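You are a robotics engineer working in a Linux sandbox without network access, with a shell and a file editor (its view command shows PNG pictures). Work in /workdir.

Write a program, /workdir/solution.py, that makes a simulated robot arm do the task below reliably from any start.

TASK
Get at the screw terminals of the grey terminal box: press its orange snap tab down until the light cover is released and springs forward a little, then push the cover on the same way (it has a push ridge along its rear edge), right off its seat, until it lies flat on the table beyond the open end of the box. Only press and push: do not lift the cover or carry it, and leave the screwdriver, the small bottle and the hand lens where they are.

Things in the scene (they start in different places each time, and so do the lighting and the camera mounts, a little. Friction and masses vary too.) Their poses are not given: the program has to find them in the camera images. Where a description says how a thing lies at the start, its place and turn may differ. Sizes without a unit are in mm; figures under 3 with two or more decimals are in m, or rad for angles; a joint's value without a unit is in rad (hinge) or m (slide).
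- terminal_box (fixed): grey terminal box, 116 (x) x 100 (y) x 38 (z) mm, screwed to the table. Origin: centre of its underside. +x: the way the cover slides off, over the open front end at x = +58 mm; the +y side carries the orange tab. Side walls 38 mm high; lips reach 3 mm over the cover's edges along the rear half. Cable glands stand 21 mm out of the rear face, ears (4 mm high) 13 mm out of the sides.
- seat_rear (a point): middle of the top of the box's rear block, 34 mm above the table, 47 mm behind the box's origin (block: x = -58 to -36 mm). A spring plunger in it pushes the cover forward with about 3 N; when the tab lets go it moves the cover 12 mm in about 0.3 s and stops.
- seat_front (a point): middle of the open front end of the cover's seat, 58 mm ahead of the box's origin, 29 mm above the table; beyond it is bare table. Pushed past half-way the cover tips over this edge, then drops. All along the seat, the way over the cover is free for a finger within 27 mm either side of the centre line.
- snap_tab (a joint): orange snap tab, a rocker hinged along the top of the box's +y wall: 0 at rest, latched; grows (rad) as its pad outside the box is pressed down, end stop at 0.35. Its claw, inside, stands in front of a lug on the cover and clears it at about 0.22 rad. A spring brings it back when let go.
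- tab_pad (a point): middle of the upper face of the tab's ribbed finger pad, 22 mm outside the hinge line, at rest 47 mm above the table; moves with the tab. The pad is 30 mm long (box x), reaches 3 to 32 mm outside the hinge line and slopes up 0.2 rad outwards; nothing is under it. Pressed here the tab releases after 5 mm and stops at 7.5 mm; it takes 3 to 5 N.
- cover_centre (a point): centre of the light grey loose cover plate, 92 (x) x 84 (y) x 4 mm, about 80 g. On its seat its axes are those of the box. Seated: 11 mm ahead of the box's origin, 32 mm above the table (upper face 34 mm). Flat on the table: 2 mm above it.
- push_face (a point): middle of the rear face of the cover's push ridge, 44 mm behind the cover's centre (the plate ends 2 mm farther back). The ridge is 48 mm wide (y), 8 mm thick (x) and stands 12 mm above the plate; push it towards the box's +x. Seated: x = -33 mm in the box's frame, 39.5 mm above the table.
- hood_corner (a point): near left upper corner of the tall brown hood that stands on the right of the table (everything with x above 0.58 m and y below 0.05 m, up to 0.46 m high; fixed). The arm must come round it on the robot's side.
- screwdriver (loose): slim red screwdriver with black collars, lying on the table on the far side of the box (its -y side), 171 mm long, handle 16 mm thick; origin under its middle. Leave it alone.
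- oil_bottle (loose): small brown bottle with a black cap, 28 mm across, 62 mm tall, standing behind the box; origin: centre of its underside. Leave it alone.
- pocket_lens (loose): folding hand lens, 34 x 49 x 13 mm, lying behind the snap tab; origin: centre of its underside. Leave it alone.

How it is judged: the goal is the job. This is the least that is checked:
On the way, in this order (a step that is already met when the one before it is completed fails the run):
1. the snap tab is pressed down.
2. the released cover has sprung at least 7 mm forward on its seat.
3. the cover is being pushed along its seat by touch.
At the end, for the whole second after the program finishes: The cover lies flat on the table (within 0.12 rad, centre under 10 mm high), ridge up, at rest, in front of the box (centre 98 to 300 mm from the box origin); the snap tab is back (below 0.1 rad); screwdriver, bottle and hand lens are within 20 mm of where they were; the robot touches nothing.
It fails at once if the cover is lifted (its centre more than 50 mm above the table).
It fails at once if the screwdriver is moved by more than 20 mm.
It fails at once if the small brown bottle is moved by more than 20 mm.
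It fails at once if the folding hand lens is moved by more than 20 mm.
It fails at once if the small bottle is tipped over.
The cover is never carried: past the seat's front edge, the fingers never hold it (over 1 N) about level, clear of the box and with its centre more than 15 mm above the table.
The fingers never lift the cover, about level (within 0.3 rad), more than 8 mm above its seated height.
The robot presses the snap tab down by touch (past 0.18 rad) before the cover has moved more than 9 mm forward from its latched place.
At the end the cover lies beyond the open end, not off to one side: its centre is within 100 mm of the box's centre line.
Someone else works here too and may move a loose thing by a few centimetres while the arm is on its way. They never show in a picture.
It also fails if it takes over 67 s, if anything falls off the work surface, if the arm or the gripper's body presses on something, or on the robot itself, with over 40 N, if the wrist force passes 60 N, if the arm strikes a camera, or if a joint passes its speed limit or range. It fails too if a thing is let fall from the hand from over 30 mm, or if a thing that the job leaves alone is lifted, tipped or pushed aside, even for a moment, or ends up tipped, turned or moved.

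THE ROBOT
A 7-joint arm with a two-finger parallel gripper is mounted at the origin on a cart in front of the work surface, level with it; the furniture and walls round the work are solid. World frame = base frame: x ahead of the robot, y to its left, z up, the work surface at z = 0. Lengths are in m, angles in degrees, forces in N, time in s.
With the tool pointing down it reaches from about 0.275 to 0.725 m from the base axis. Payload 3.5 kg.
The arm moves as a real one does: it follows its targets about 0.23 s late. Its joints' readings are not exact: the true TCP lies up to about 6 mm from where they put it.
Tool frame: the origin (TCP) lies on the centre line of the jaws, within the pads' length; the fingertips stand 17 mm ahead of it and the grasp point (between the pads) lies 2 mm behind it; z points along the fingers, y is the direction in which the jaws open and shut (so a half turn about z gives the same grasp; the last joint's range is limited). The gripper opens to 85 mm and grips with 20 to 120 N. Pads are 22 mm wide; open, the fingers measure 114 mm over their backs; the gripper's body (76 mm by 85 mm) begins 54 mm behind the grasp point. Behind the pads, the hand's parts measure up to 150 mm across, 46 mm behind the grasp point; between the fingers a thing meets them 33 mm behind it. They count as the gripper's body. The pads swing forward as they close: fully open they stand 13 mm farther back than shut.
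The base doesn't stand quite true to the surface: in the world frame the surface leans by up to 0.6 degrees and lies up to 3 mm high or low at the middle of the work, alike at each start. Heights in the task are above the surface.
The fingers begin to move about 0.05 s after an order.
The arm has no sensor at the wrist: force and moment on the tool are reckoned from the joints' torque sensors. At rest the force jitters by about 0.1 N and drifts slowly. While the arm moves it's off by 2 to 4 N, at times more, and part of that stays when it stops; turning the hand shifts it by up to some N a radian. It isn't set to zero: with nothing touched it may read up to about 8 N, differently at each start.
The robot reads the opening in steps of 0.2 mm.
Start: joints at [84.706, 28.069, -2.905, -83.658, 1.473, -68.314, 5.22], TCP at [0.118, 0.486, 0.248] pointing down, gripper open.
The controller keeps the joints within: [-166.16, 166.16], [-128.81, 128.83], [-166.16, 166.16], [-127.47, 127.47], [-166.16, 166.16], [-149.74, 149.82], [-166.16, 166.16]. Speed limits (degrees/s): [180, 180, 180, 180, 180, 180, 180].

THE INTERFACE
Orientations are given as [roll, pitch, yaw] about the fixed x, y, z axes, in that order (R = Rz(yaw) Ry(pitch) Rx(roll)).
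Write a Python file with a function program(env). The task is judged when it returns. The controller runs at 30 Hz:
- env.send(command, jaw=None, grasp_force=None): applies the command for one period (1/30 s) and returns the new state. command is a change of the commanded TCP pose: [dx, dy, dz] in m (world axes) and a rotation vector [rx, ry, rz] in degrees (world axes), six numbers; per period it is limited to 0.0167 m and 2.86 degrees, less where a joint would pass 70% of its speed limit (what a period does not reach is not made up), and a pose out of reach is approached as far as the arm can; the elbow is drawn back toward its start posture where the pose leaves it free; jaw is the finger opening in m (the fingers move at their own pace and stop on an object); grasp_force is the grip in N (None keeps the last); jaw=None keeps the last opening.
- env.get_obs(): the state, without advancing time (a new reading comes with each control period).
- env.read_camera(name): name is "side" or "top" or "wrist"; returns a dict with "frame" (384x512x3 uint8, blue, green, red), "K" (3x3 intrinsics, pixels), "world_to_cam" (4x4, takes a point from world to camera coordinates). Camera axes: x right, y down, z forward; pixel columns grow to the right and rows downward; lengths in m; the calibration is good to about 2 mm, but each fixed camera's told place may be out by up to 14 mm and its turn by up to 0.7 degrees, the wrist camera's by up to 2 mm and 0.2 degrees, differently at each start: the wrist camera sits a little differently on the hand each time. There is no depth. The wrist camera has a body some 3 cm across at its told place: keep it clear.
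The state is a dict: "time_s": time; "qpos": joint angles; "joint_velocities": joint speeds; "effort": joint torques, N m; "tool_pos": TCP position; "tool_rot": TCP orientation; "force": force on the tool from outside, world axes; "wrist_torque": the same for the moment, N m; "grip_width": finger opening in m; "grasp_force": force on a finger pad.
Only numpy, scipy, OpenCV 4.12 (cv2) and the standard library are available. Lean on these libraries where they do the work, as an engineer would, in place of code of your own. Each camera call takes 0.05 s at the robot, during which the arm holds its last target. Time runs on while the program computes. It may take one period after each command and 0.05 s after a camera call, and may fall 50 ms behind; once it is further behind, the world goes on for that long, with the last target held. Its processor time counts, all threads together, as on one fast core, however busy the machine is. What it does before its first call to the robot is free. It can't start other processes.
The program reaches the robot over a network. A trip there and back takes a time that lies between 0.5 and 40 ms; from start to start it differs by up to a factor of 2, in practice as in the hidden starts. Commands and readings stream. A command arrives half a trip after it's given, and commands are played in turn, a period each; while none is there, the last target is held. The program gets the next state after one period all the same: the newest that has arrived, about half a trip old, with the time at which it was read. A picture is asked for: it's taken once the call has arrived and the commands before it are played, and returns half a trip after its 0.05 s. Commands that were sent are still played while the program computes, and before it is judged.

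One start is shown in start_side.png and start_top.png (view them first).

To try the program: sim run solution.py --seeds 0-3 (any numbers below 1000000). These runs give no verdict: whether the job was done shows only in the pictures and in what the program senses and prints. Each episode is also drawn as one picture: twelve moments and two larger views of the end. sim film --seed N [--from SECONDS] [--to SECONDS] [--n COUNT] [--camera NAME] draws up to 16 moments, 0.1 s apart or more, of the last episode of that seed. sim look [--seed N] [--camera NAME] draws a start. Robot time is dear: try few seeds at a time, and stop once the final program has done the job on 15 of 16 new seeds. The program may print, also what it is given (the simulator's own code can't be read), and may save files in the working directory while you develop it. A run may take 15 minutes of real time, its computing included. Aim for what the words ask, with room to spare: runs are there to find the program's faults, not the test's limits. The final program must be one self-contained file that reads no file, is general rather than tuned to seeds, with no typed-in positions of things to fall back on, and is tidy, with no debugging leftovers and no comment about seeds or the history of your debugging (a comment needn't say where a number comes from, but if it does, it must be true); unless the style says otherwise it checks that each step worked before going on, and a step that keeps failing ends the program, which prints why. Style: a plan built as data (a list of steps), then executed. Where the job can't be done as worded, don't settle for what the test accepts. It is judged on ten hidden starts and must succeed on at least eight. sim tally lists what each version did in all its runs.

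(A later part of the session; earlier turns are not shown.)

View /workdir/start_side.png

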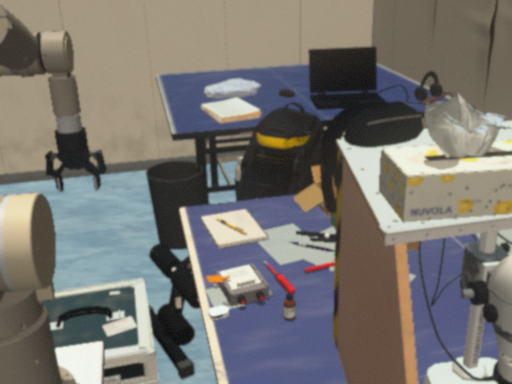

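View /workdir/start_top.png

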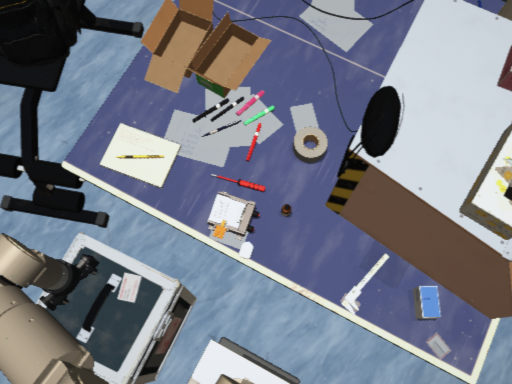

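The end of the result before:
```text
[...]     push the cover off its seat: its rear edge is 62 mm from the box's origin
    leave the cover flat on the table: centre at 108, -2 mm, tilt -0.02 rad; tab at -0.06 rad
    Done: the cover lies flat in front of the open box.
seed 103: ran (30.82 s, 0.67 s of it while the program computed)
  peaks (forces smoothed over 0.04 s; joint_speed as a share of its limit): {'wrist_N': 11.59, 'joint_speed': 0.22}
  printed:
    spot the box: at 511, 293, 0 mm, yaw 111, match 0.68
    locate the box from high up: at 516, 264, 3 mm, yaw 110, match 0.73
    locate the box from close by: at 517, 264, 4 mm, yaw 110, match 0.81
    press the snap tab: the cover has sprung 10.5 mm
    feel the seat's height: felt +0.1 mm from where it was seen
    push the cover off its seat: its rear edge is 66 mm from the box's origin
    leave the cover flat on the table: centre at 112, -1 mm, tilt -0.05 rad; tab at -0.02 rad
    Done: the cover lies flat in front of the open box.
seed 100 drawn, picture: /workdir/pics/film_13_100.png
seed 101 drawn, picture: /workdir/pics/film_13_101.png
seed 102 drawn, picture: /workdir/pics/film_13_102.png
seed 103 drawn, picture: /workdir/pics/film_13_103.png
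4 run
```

```bash
cd /workdir; cat > ends.py <<'E'
import cv2,sys,numpy as np
ims=[cv2.resize(cv2.imread(f)[675:],None,fx=.8,fy=.8,interpolation=cv2.INTER_AREA) for f in sys.argv[1:]]
for im,f in zip(ims,sys.argv[1:]): cv2.putText(im,f[-7:-4],(10,50),0,1,(0,255,0),2)
cv2.imwrite('v.png',np.vstack([np.hstack(ims[i:i+2]) for i in range(0,len(ims),2)]))
E
python3 ends.py pics/film_13_10*.png; sim film --seed 100 --from 4 --to 7 --n 4 --camera wrist
```

View /workdir/v.png

```text
picture: /workdir/pics/part_2_100.png
```

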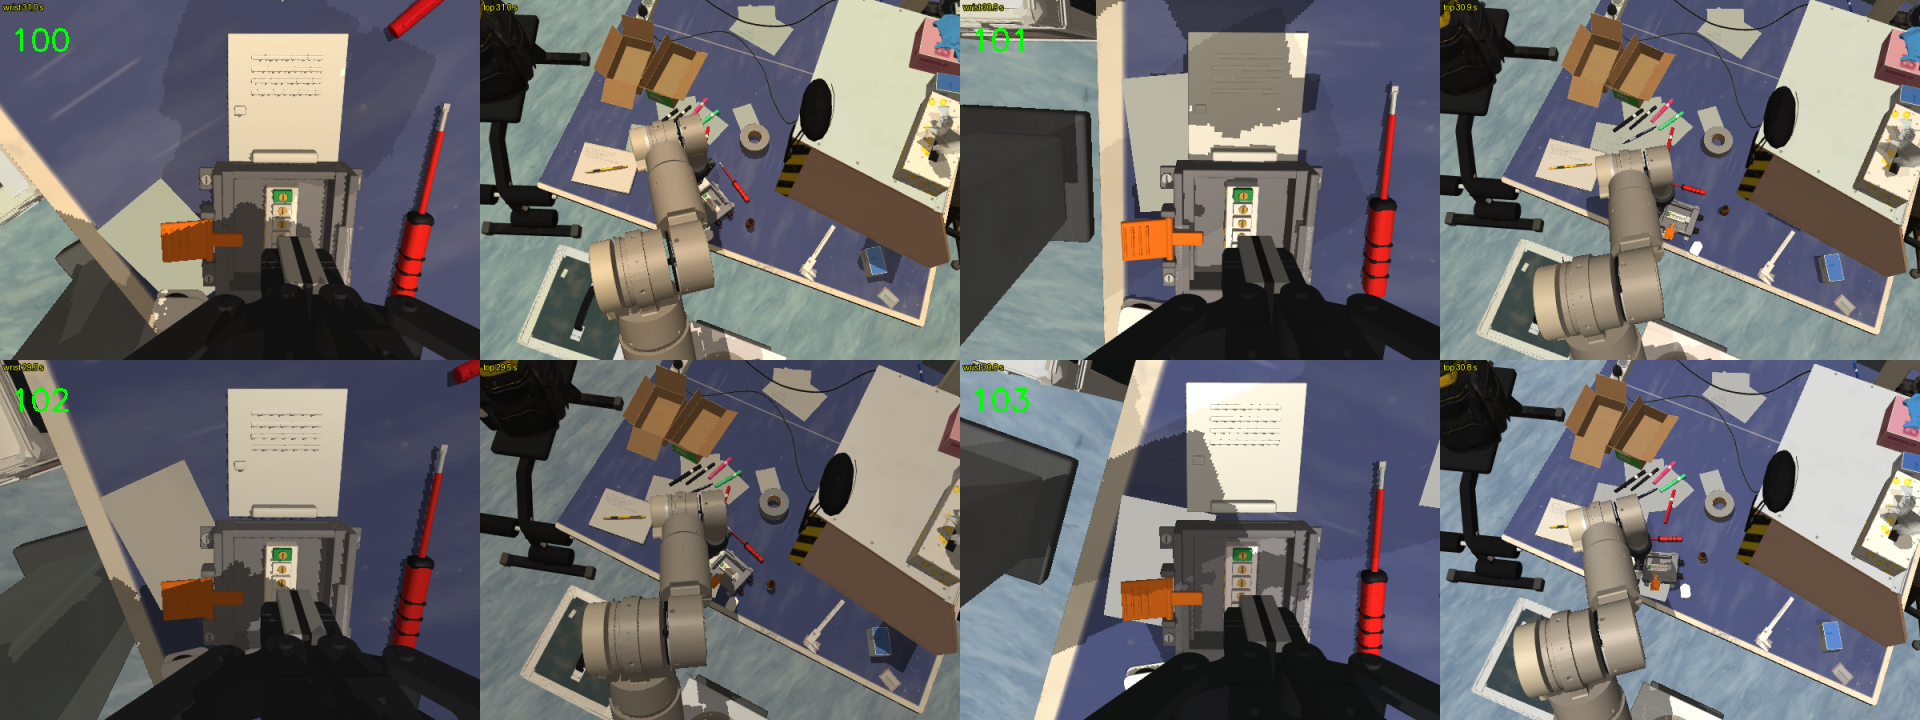

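```bash
cd /workdir; sim run solution.py --seeds 104-109 | tee o.txt | grep -v drawn; python3 ends.py $(grep drawn o.txt | awk '{print $NF}')
```

View /workdir/v.png

```text
seed 104: ran (31.62 s, 0.62 s of it while the program computed)
  peaks (forces smoothed over 0.04 s; joint_speed as a share of its limit): {'wrist_N': 9.29, 'joint_speed': 0.15}
  printed:
    spot the box: at 545, 217, 0 mm, yaw 66, match 0.70
    locate the box from high up: at 568, 209, 6 mm, yaw 63, match 0.79
    locate the box from close by: at 568, 209, 5 mm, yaw 63, match 0.81
    press the snap tab: the cover has sprung 10.5 mm
    feel the seat's height: felt -1.1 mm from where it was seen
    push the cover off its seat: its rear edge is 58 mm from the box's origin
    leave the cover flat on the table: centre at 104, -1 mm, tilt -0.02 rad; tab at -0.02 rad
    Done: the cover lies flat in front of the open box.
seed 105: ran (30.57 s, 0.72 s of it while the program computed)
  peaks (forces smoothed over 0.04 s; joint_speed as a share of its limit): {'wrist_N': 10.31, 'joint_speed': 0.16}
  printed:
    spot the box: at 531, 336, 0 mm, yaw 90, match 0.68
    locate the box from high up: at 520, 316, 3 mm, yaw 88, match 0.83
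    locate the box from close by: at 520, 316, 4 mm, yaw 87, match 0.88
    press the snap tab: the cover has sprung 10.5 mm
    feel the seat's height: felt -0.1 mm from where it was seen
    push the cover off its seat: its rear edge is 59 mm from the box's origin
    leave the cover flat on the table: centre at 105, -2 mm, tilt -0.01 rad; tab at -0.04 rad
    Done: the cover lies flat in front of the open box.
seed 106: ran (32.06 s, 0.76 s of it while the program computed)
  peaks (forces smoothed over 0.04 s; joint_speed as a share of its limit): {'wrist_N': 12.04, 'joint_speed': 0.18}
  printed:
    spot the box: at 553, 199, 0 mm, yaw 87, match 0.77
    locate the box from high up: at 559, 206, 5 mm, yaw 85, match 0.75
    locate the box from close by: at 559, 206, 5 mm, yaw 85, match 0.81
    press the snap tab: the cover has sprung 10.5 mm
    feel the seat's height: felt -0.9 mm from where it was seen
    push the cover off its seat: its rear edge is 60 mm from the box's origin
    leave the cover flat on the table: centre at 106, -2 mm, tilt -0.02 rad; tab at -0.02 rad
    Done: the cover lies flat in front of the open box.
seed 107: ran (30.34 s, 0.82 s of it while the program computed)
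  peaks (forces smoothed over 0.04 s; joint_speed as a share of its limit): {'wrist_N': 10.79, 'joint_speed': 0.21}
  printed:
    spot the box: at 501, 229, 0 mm, yaw 102, match 0.68
    locate the box from high up: at 509, 246, 2 mm, yaw 102, match 0.78
    locate the box from close by: at 509, 246, 3 mm, yaw 102, match 0.83
    press the snap tab: the cover has sprung 9.5 mm
    feel the seat's height: felt +1.2 mm from where it was seen
    push the cover off its seat: its rear edge is 59 mm from the box's origin
    leave the cover flat on the table: centre at 105, -2 mm, tilt -0.02 rad; tab at -0.04 rad
    Done: the cover lies flat in front of the open box.
seed 108: ran (30.27 s, 0.68 s of it while the program computed)
  peaks (forces smoothed over 0.04 s; joint_speed as a share of its limit): {'wrist_N': 9.18, 'joint_speed': 0.15}
  printed:
    spot the box: at 545, 220, 0 mm, yaw 78, match 0.72
    locate the box from high up: at 550, 229, 3 mm, yaw 77, match 0.77
    locate the box from close by: at 550, 229, 3 mm, yaw 77, match 0.84
    press the snap tab: the cover has sprung 10.5 mm
    feel the seat's height: felt +1.1 mm from where it was seen
    push the cover off its seat: its rear edge is 59 mm from the box's origin
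    leave the cover flat on the table: centre at 105, -2 mm, tilt -0.01 rad; tab at -0.02 rad
    Done: the cover lies flat in front of the open box.
seed 109: ran (31.41 s, 0.75 s of it while the program computed)
  peaks (forces smoothed over 0.04 s; joint_speed as a share of its limit): {'wrist_N': 8.78, 'joint_speed': 0.16}
  printed:
    spot the box: at 521, 202, 0 mm, yaw 78, match 0.72
    locate the box from high up: at 535, 222, 4 mm, yaw 76, match 0.62
    locate the box from close by: at 535, 223, 5 mm, yaw 76, match 0.89
    press the snap tab: the cover has sprung 10.5 mm
    feel the seat's height: felt -0.8 mm from where it was seen
    push the cover off its seat: its rear edge is 62 mm from the box's origin
    leave the cover flat on the table: centre at 108, -2 mm, tilt -0.02 rad; tab at -0.02 rad
    Done: the cover lies flat in front of the open box.
6 run
```

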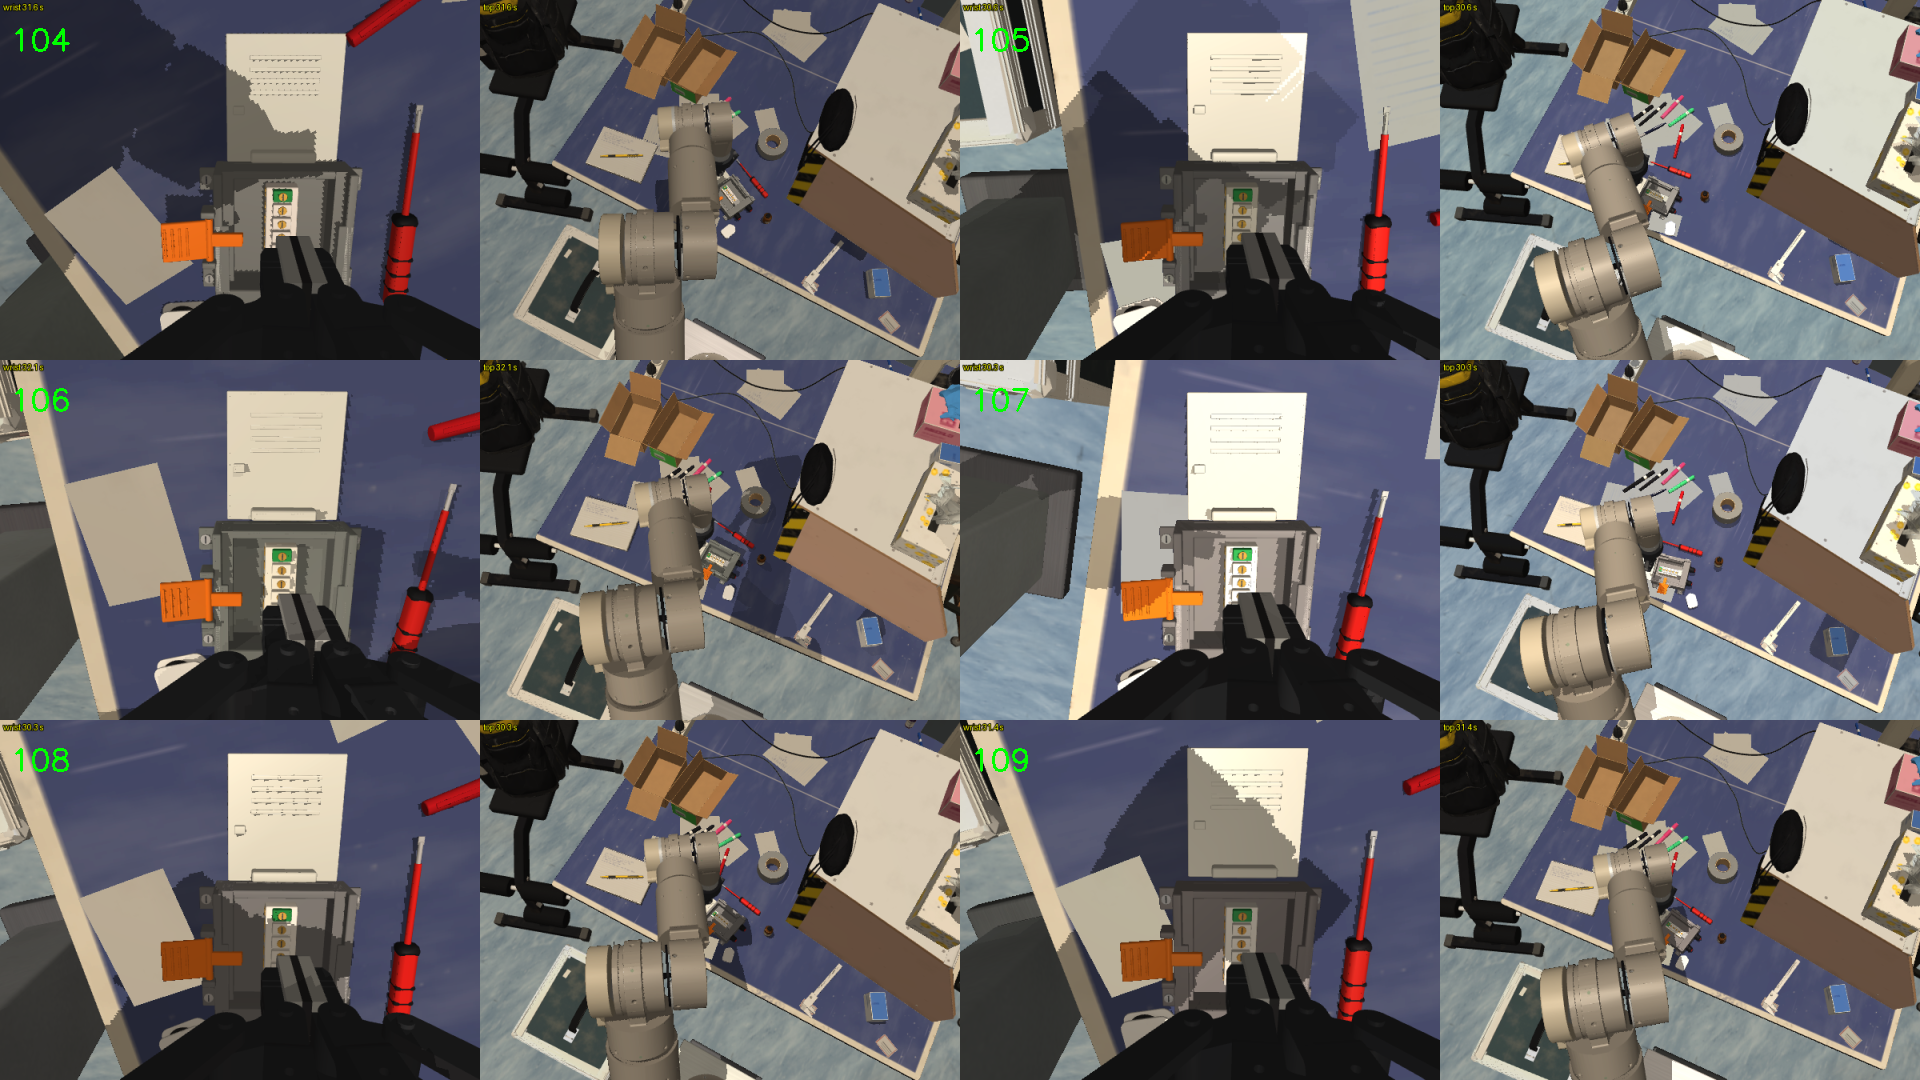

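```bash
cd /workdir; sim run solution.py --seeds 110-115 | tee o.txt | grep -v drawn; python3 ends.py $(grep drawn o.txt | awk '{print $NF}'); sim tally
```

View /workdir/v.png

```text
seed 110: ran (30.85 s, 0.79 s of it while the program computed)
  peaks (forces smoothed over 0.04 s; joint_speed as a share of its limit): {'wrist_N': 9.85, 'joint_speed': 0.18}
  printed:
    spot the box: at 516, 278, 0 mm, yaw 90, match 0.75
    locate the box from high up: at 548, 279, 4 mm, yaw 87, match 0.84
    locate the box from close by: at 547, 279, 4 mm, yaw 87, match 0.84
    press the snap tab: the cover has sprung 10.5 mm
    feel the seat's height: felt -0.6 mm from where it was seen
    push the cover off its seat: its rear edge is 59 mm from the box's origin
    leave the cover flat on the table: centre at 105, -2 mm, tilt -0.02 rad; tab at -0.04 rad
    Done: the cover lies flat in front of the open box.
seed 111: ran (31.42 s, 0.82 s of it while the program computed)
  peaks (forces smoothed over 0.04 s; joint_speed as a share of its limit): {'wrist_N': 8.75, 'joint_speed': 0.2}
  printed:
    spot the box: at 533, 225, 0 mm, yaw 99, match 0.76
    locate the box from high up: at 537, 240, 5 mm, yaw 97, match 0.74
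    locate the box from close by: at 536, 240, 5 mm, yaw 97, match 0.79
    press the snap tab: the cover has sprung 10.5 mm
    feel the seat's height: felt -0.6 mm from where it was seen
    push the cover off its seat: its rear edge is 59 mm from the box's origin
    leave the cover flat on the table: centre at 105, -1 mm, tilt -0.02 rad; tab at -0.02 rad
    Done: the cover lies flat in front of the open box.
seed 112: ran (30.95 s, 0.82 s of it while the program computed)
  peaks (forces smoothed over 0.04 s; joint_speed as a share of its limit): {'wrist_N': 12.59, 'joint_speed': 0.14}
  printed:
    spot the box: at 500, 308, 0 mm, yaw 60, match 0.72
    locate the box from high up: at 501, 288, 4 mm, yaw 57, match 0.86
    locate the box from close by: at 500, 288, 4 mm, yaw 57, match 0.89
    press the snap tab: the cover has sprung 10.0 mm
    feel the seat's height: felt -0.4 mm from where it was seen
    push the cover off its seat: its rear edge is 58 mm from the box's origin
    leave the cover flat on the table: centre at 104, -1 mm, tilt -0.00 rad; tab at -0.04 rad
    Done: the cover lies flat in front of the open box.
seed 113: ran (30.53 s, 0.77 s of it while the program computed)
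  peaks (forces smoothed over 0.04 s; joint_speed as a share of its limit): {'wrist_N': 8.33, 'joint_speed': 0.2}
  printed:
    spot the box: at 524, 226, 0 mm, yaw 96, match 0.66
    locate the box from high up: at 515, 220, 3 mm, yaw 94, match 0.79
    locate the box from close by: at 514, 220, 4 mm, yaw 94, match 0.85
    press the snap tab: the cover has sprung 10.5 mm
    feel the seat's height: felt +0.1 mm from where it was seen
    push the cover off its seat: its rear edge is 62 mm from the box's origin
    leave the cover flat on the table: centre at 108, -2 mm, tilt -0.05 rad; tab at -0.04 rad
    Done: the cover lies flat in front of the open box.
seed 114: ran (30.02 s, 0.67 s of it while the program computed)
  peaks (forces smoothed over 0.04 s; joint_speed as a share of its limit): {'wrist_N': 8.86, 'joint_speed': 0.22}
  printed:
    spot the box: at 490, 185, 0 mm, yaw 102, match 0.63
    locate the box from high up: at 513, 198, 3 mm, yaw 100, match 0.80
    locate the box from close by: at 512, 198, 3 mm, yaw 100, match 0.83
    press the snap tab: the cover has sprung 10.5 mm
    feel the seat's height: felt +1.4 mm from where it was seen
    push the cover off its seat: its rear edge is 59 mm from the box's origin
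    leave the cover flat on the table: centre at 105, -2 mm, tilt -0.03 rad; tab at -0.04 rad
    Done: the cover lies flat in front of the open box.
seed 115: ran (29.75 s, 0.85 s of it while the program computed)
  peaks (forces smoothed over 0.04 s; joint_speed as a share of its limit): {'wrist_N': 9.36, 'joint_speed': 0.22}
  printed:
    spot the box: at 527, 207, 0 mm, yaw 108, match 0.67
    locate the box from high up: at 539, 212, 2 mm, yaw 107, match 0.84
    locate the box from close by: at 539, 212, 2 mm, yaw 107, match 0.88
    press the snap tab: the cover has sprung 10.0 mm
    feel the seat's height: felt +2.3 mm from where it was seen
    push the cover off its seat: its rear edge is 59 mm from the box's origin
    leave the cover flat on the table: centre at 105, -2 mm, tilt -0.04 rad; tab at -0.04 rad
    Done: the cover lies flat in front of the open box.
6 run
version 1, probe0.py: 2 runs, on seeds 0-1; peak wrist force 0 N, highest fall 0 mm, largest shift of a thing to be left alone 0 mm
version 2, probe1.py: 2 runs, on seeds 0-1; peak wrist force 1 N, highest fall 0 mm, largest shift of a thing to be left alone 0 mm
version 3, probe2.py: 1 runs, on seeds 2; peak wrist force 31 N, highest fall 3 mm, largest shift of a thing to be left alone 0 mm
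version 4, dev.py: 3 runs, on seeds 0-1,11; peak wrist force 12 N, highest fall 6 mm, largest shift of a thing to be left alone 0 mm
version 5, dev.py: 1 runs, on seeds 20; peak wrist force 9 N, highest fall 6 mm, largest shift of a thing to be left alone 0 mm
version 6, solution.py as it stands: 16 runs, on seeds 100-115; peak wrist force 13 N, highest fall 6 mm, largest shift of a thing to be left alone 1 mm
```

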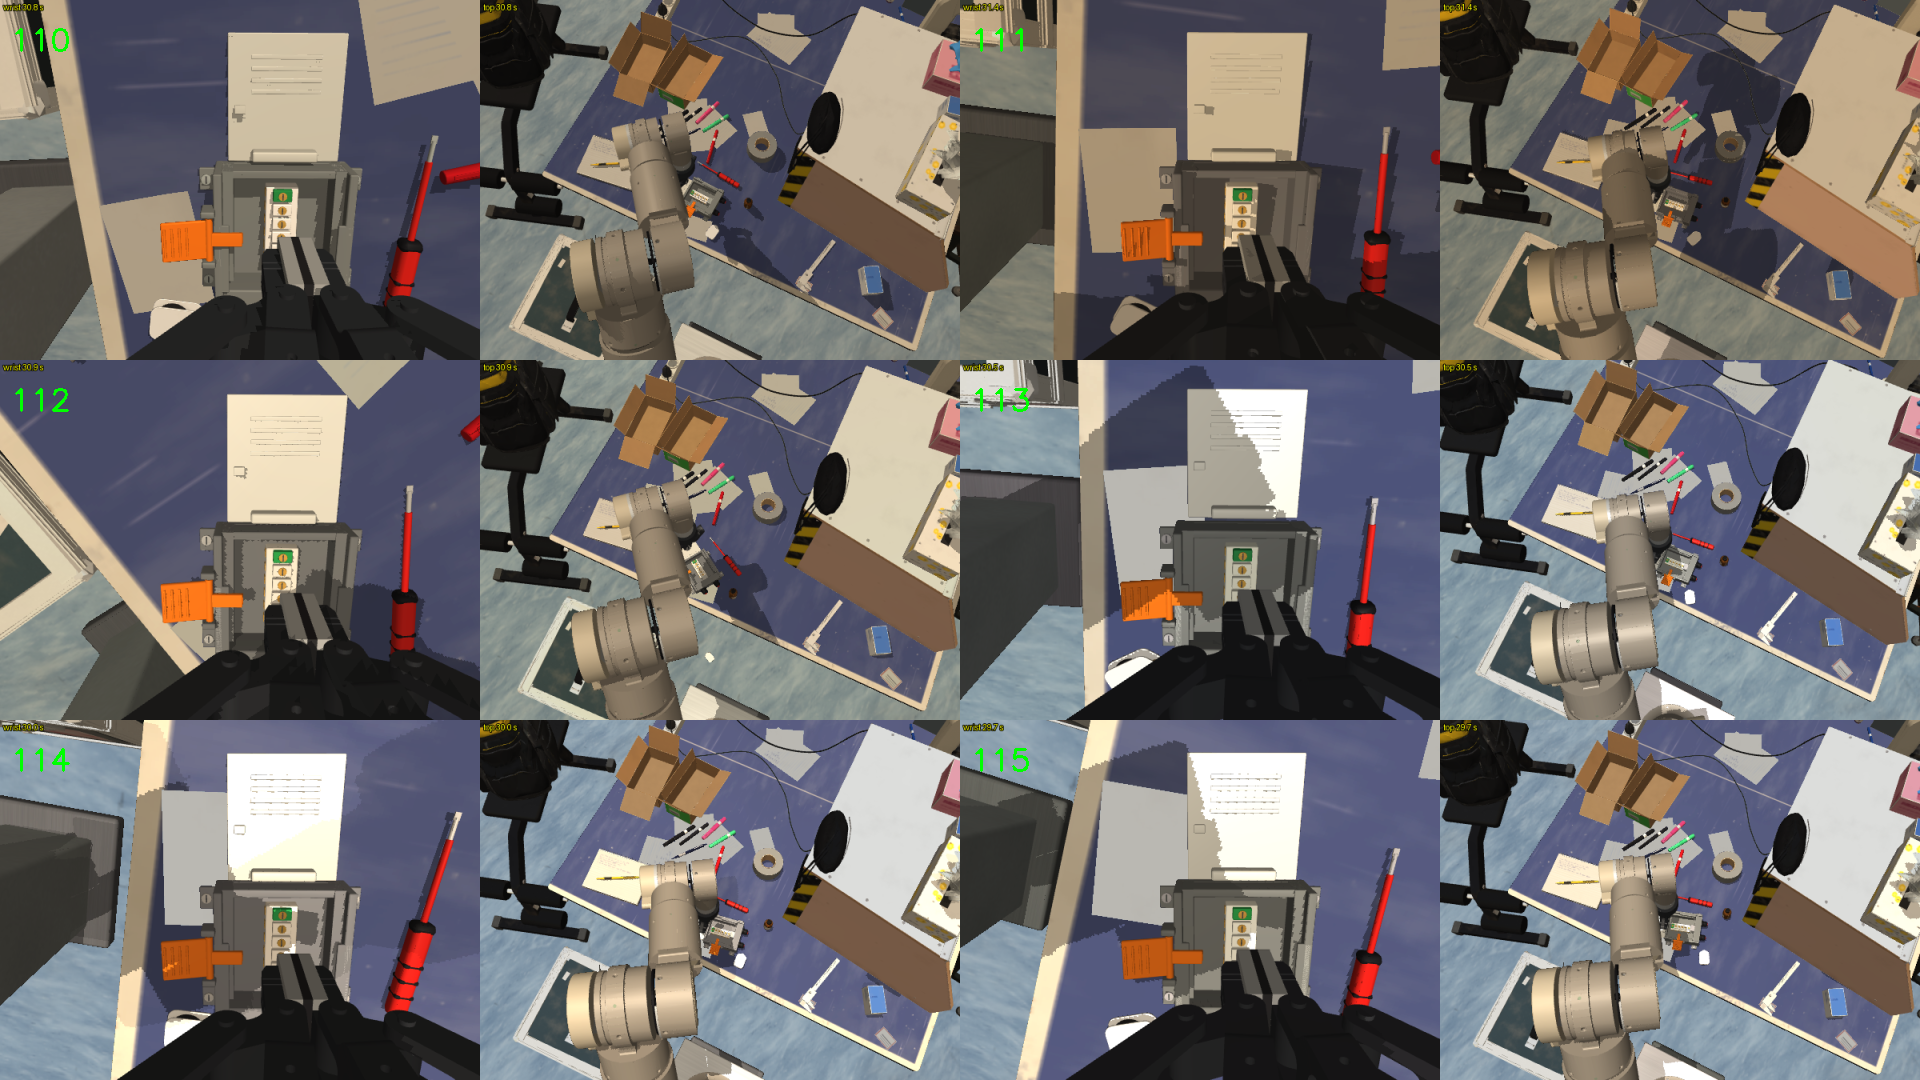

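```bash
cd /workdir; grep "112 drawn" o.txt; sim film --seed 112 --from 0 --to 8 --n 12 --camera top; sim look --seed 112 --camera top
```

```text
seed 112 drawn, picture: /workdir/pics/film_25_112.png
picture: /workdir/pics/part_3_112.png
picture: /workdir/pics/look_24.png
```

View /workdir/pics/part_3_112.png

View /workdir/pics/look_24.png

View /workdir/pics/film_25_112.png

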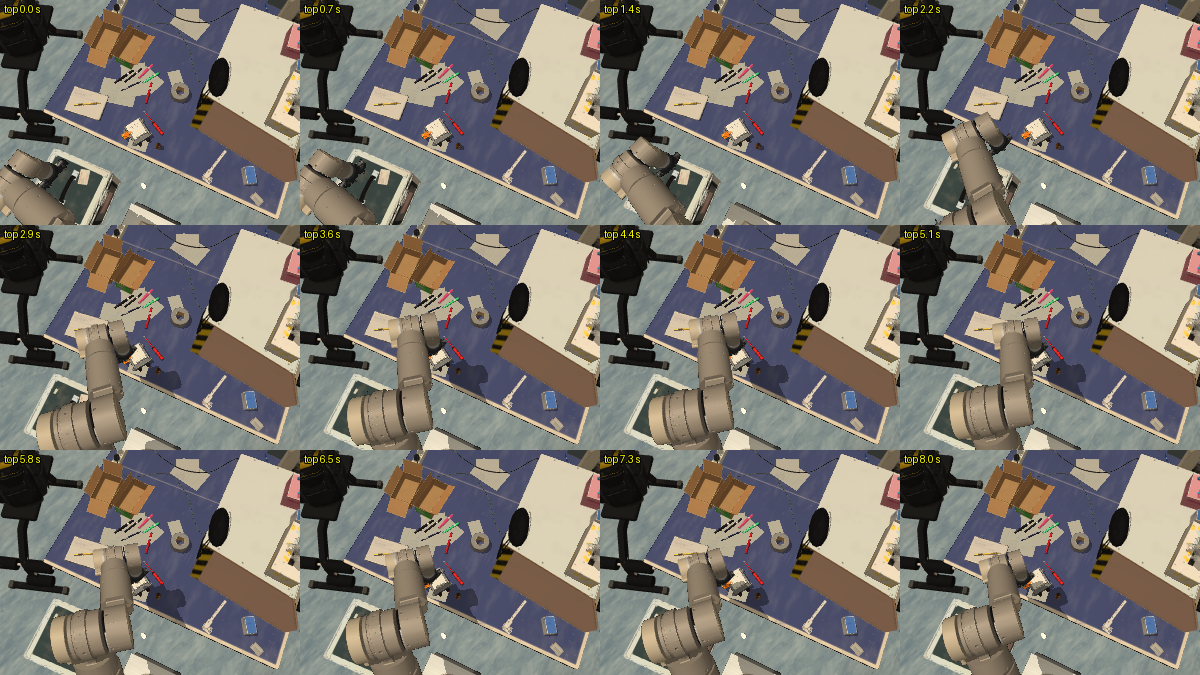

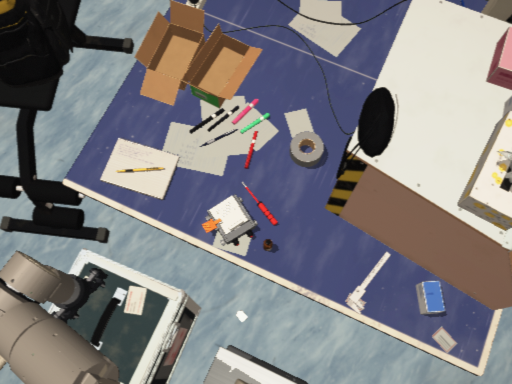

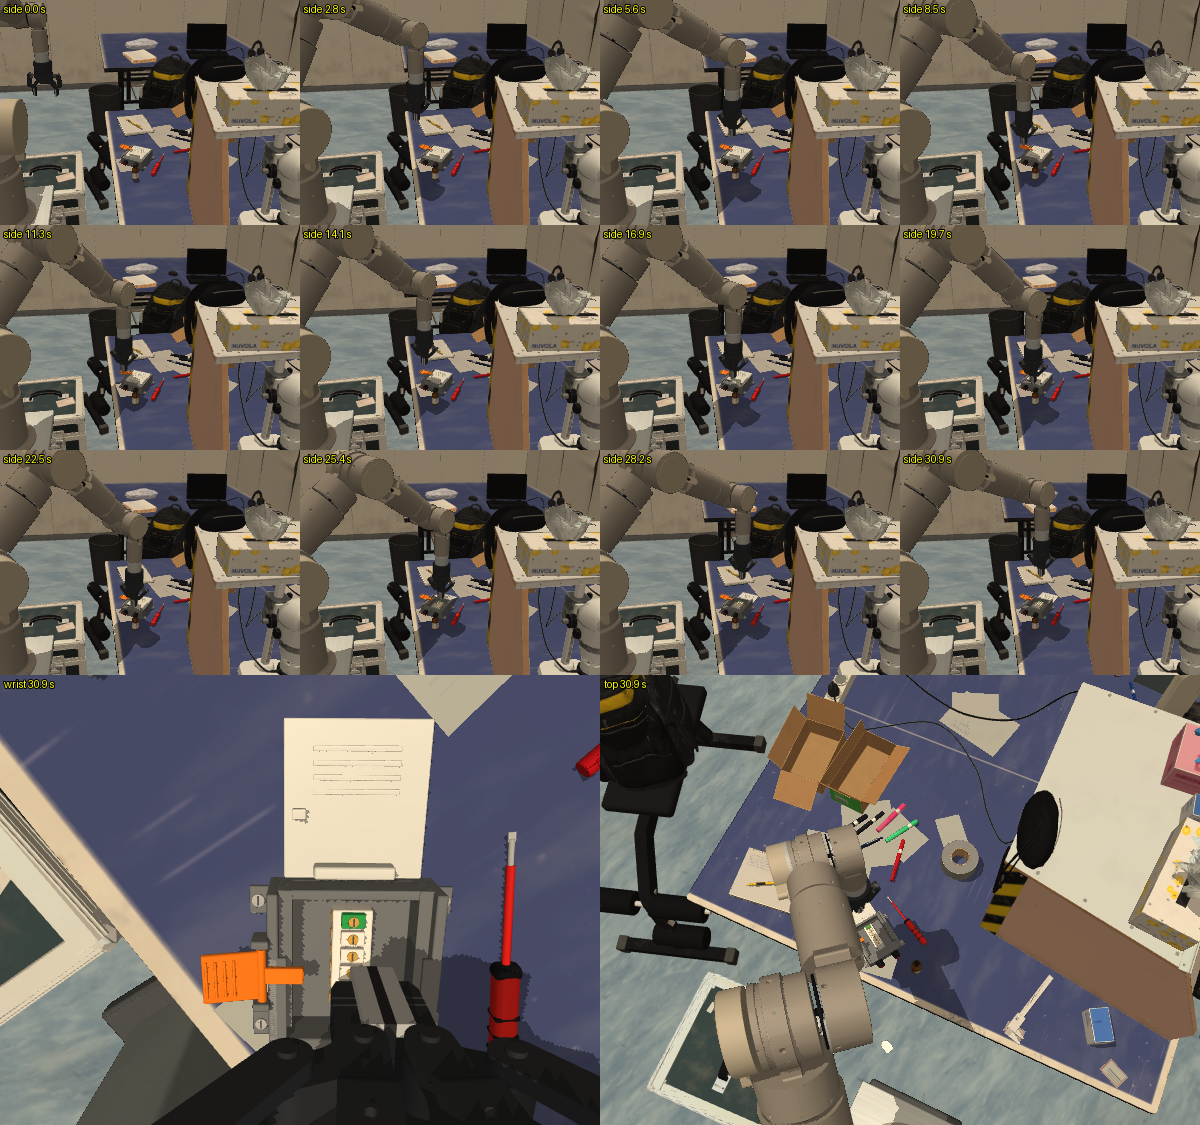

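```bash
cd /workdir; rm -rf a.py coarse.py dev.py ends.py fault.txt fit.py lg.py o.txt probe?.py rec.txt sheet.py t.py v.png v2.png vis.py d __pycache__; ls; sim tally | tail -1
```

```text
pics
solution.py
start_side.png
start_top.png
version 6, solution.py as it stands: 16 runs, on seeds 100-115; peak wrist force 13 N, highest fall 6 mm, largest shift of a thing to be left alone 1 mm
```

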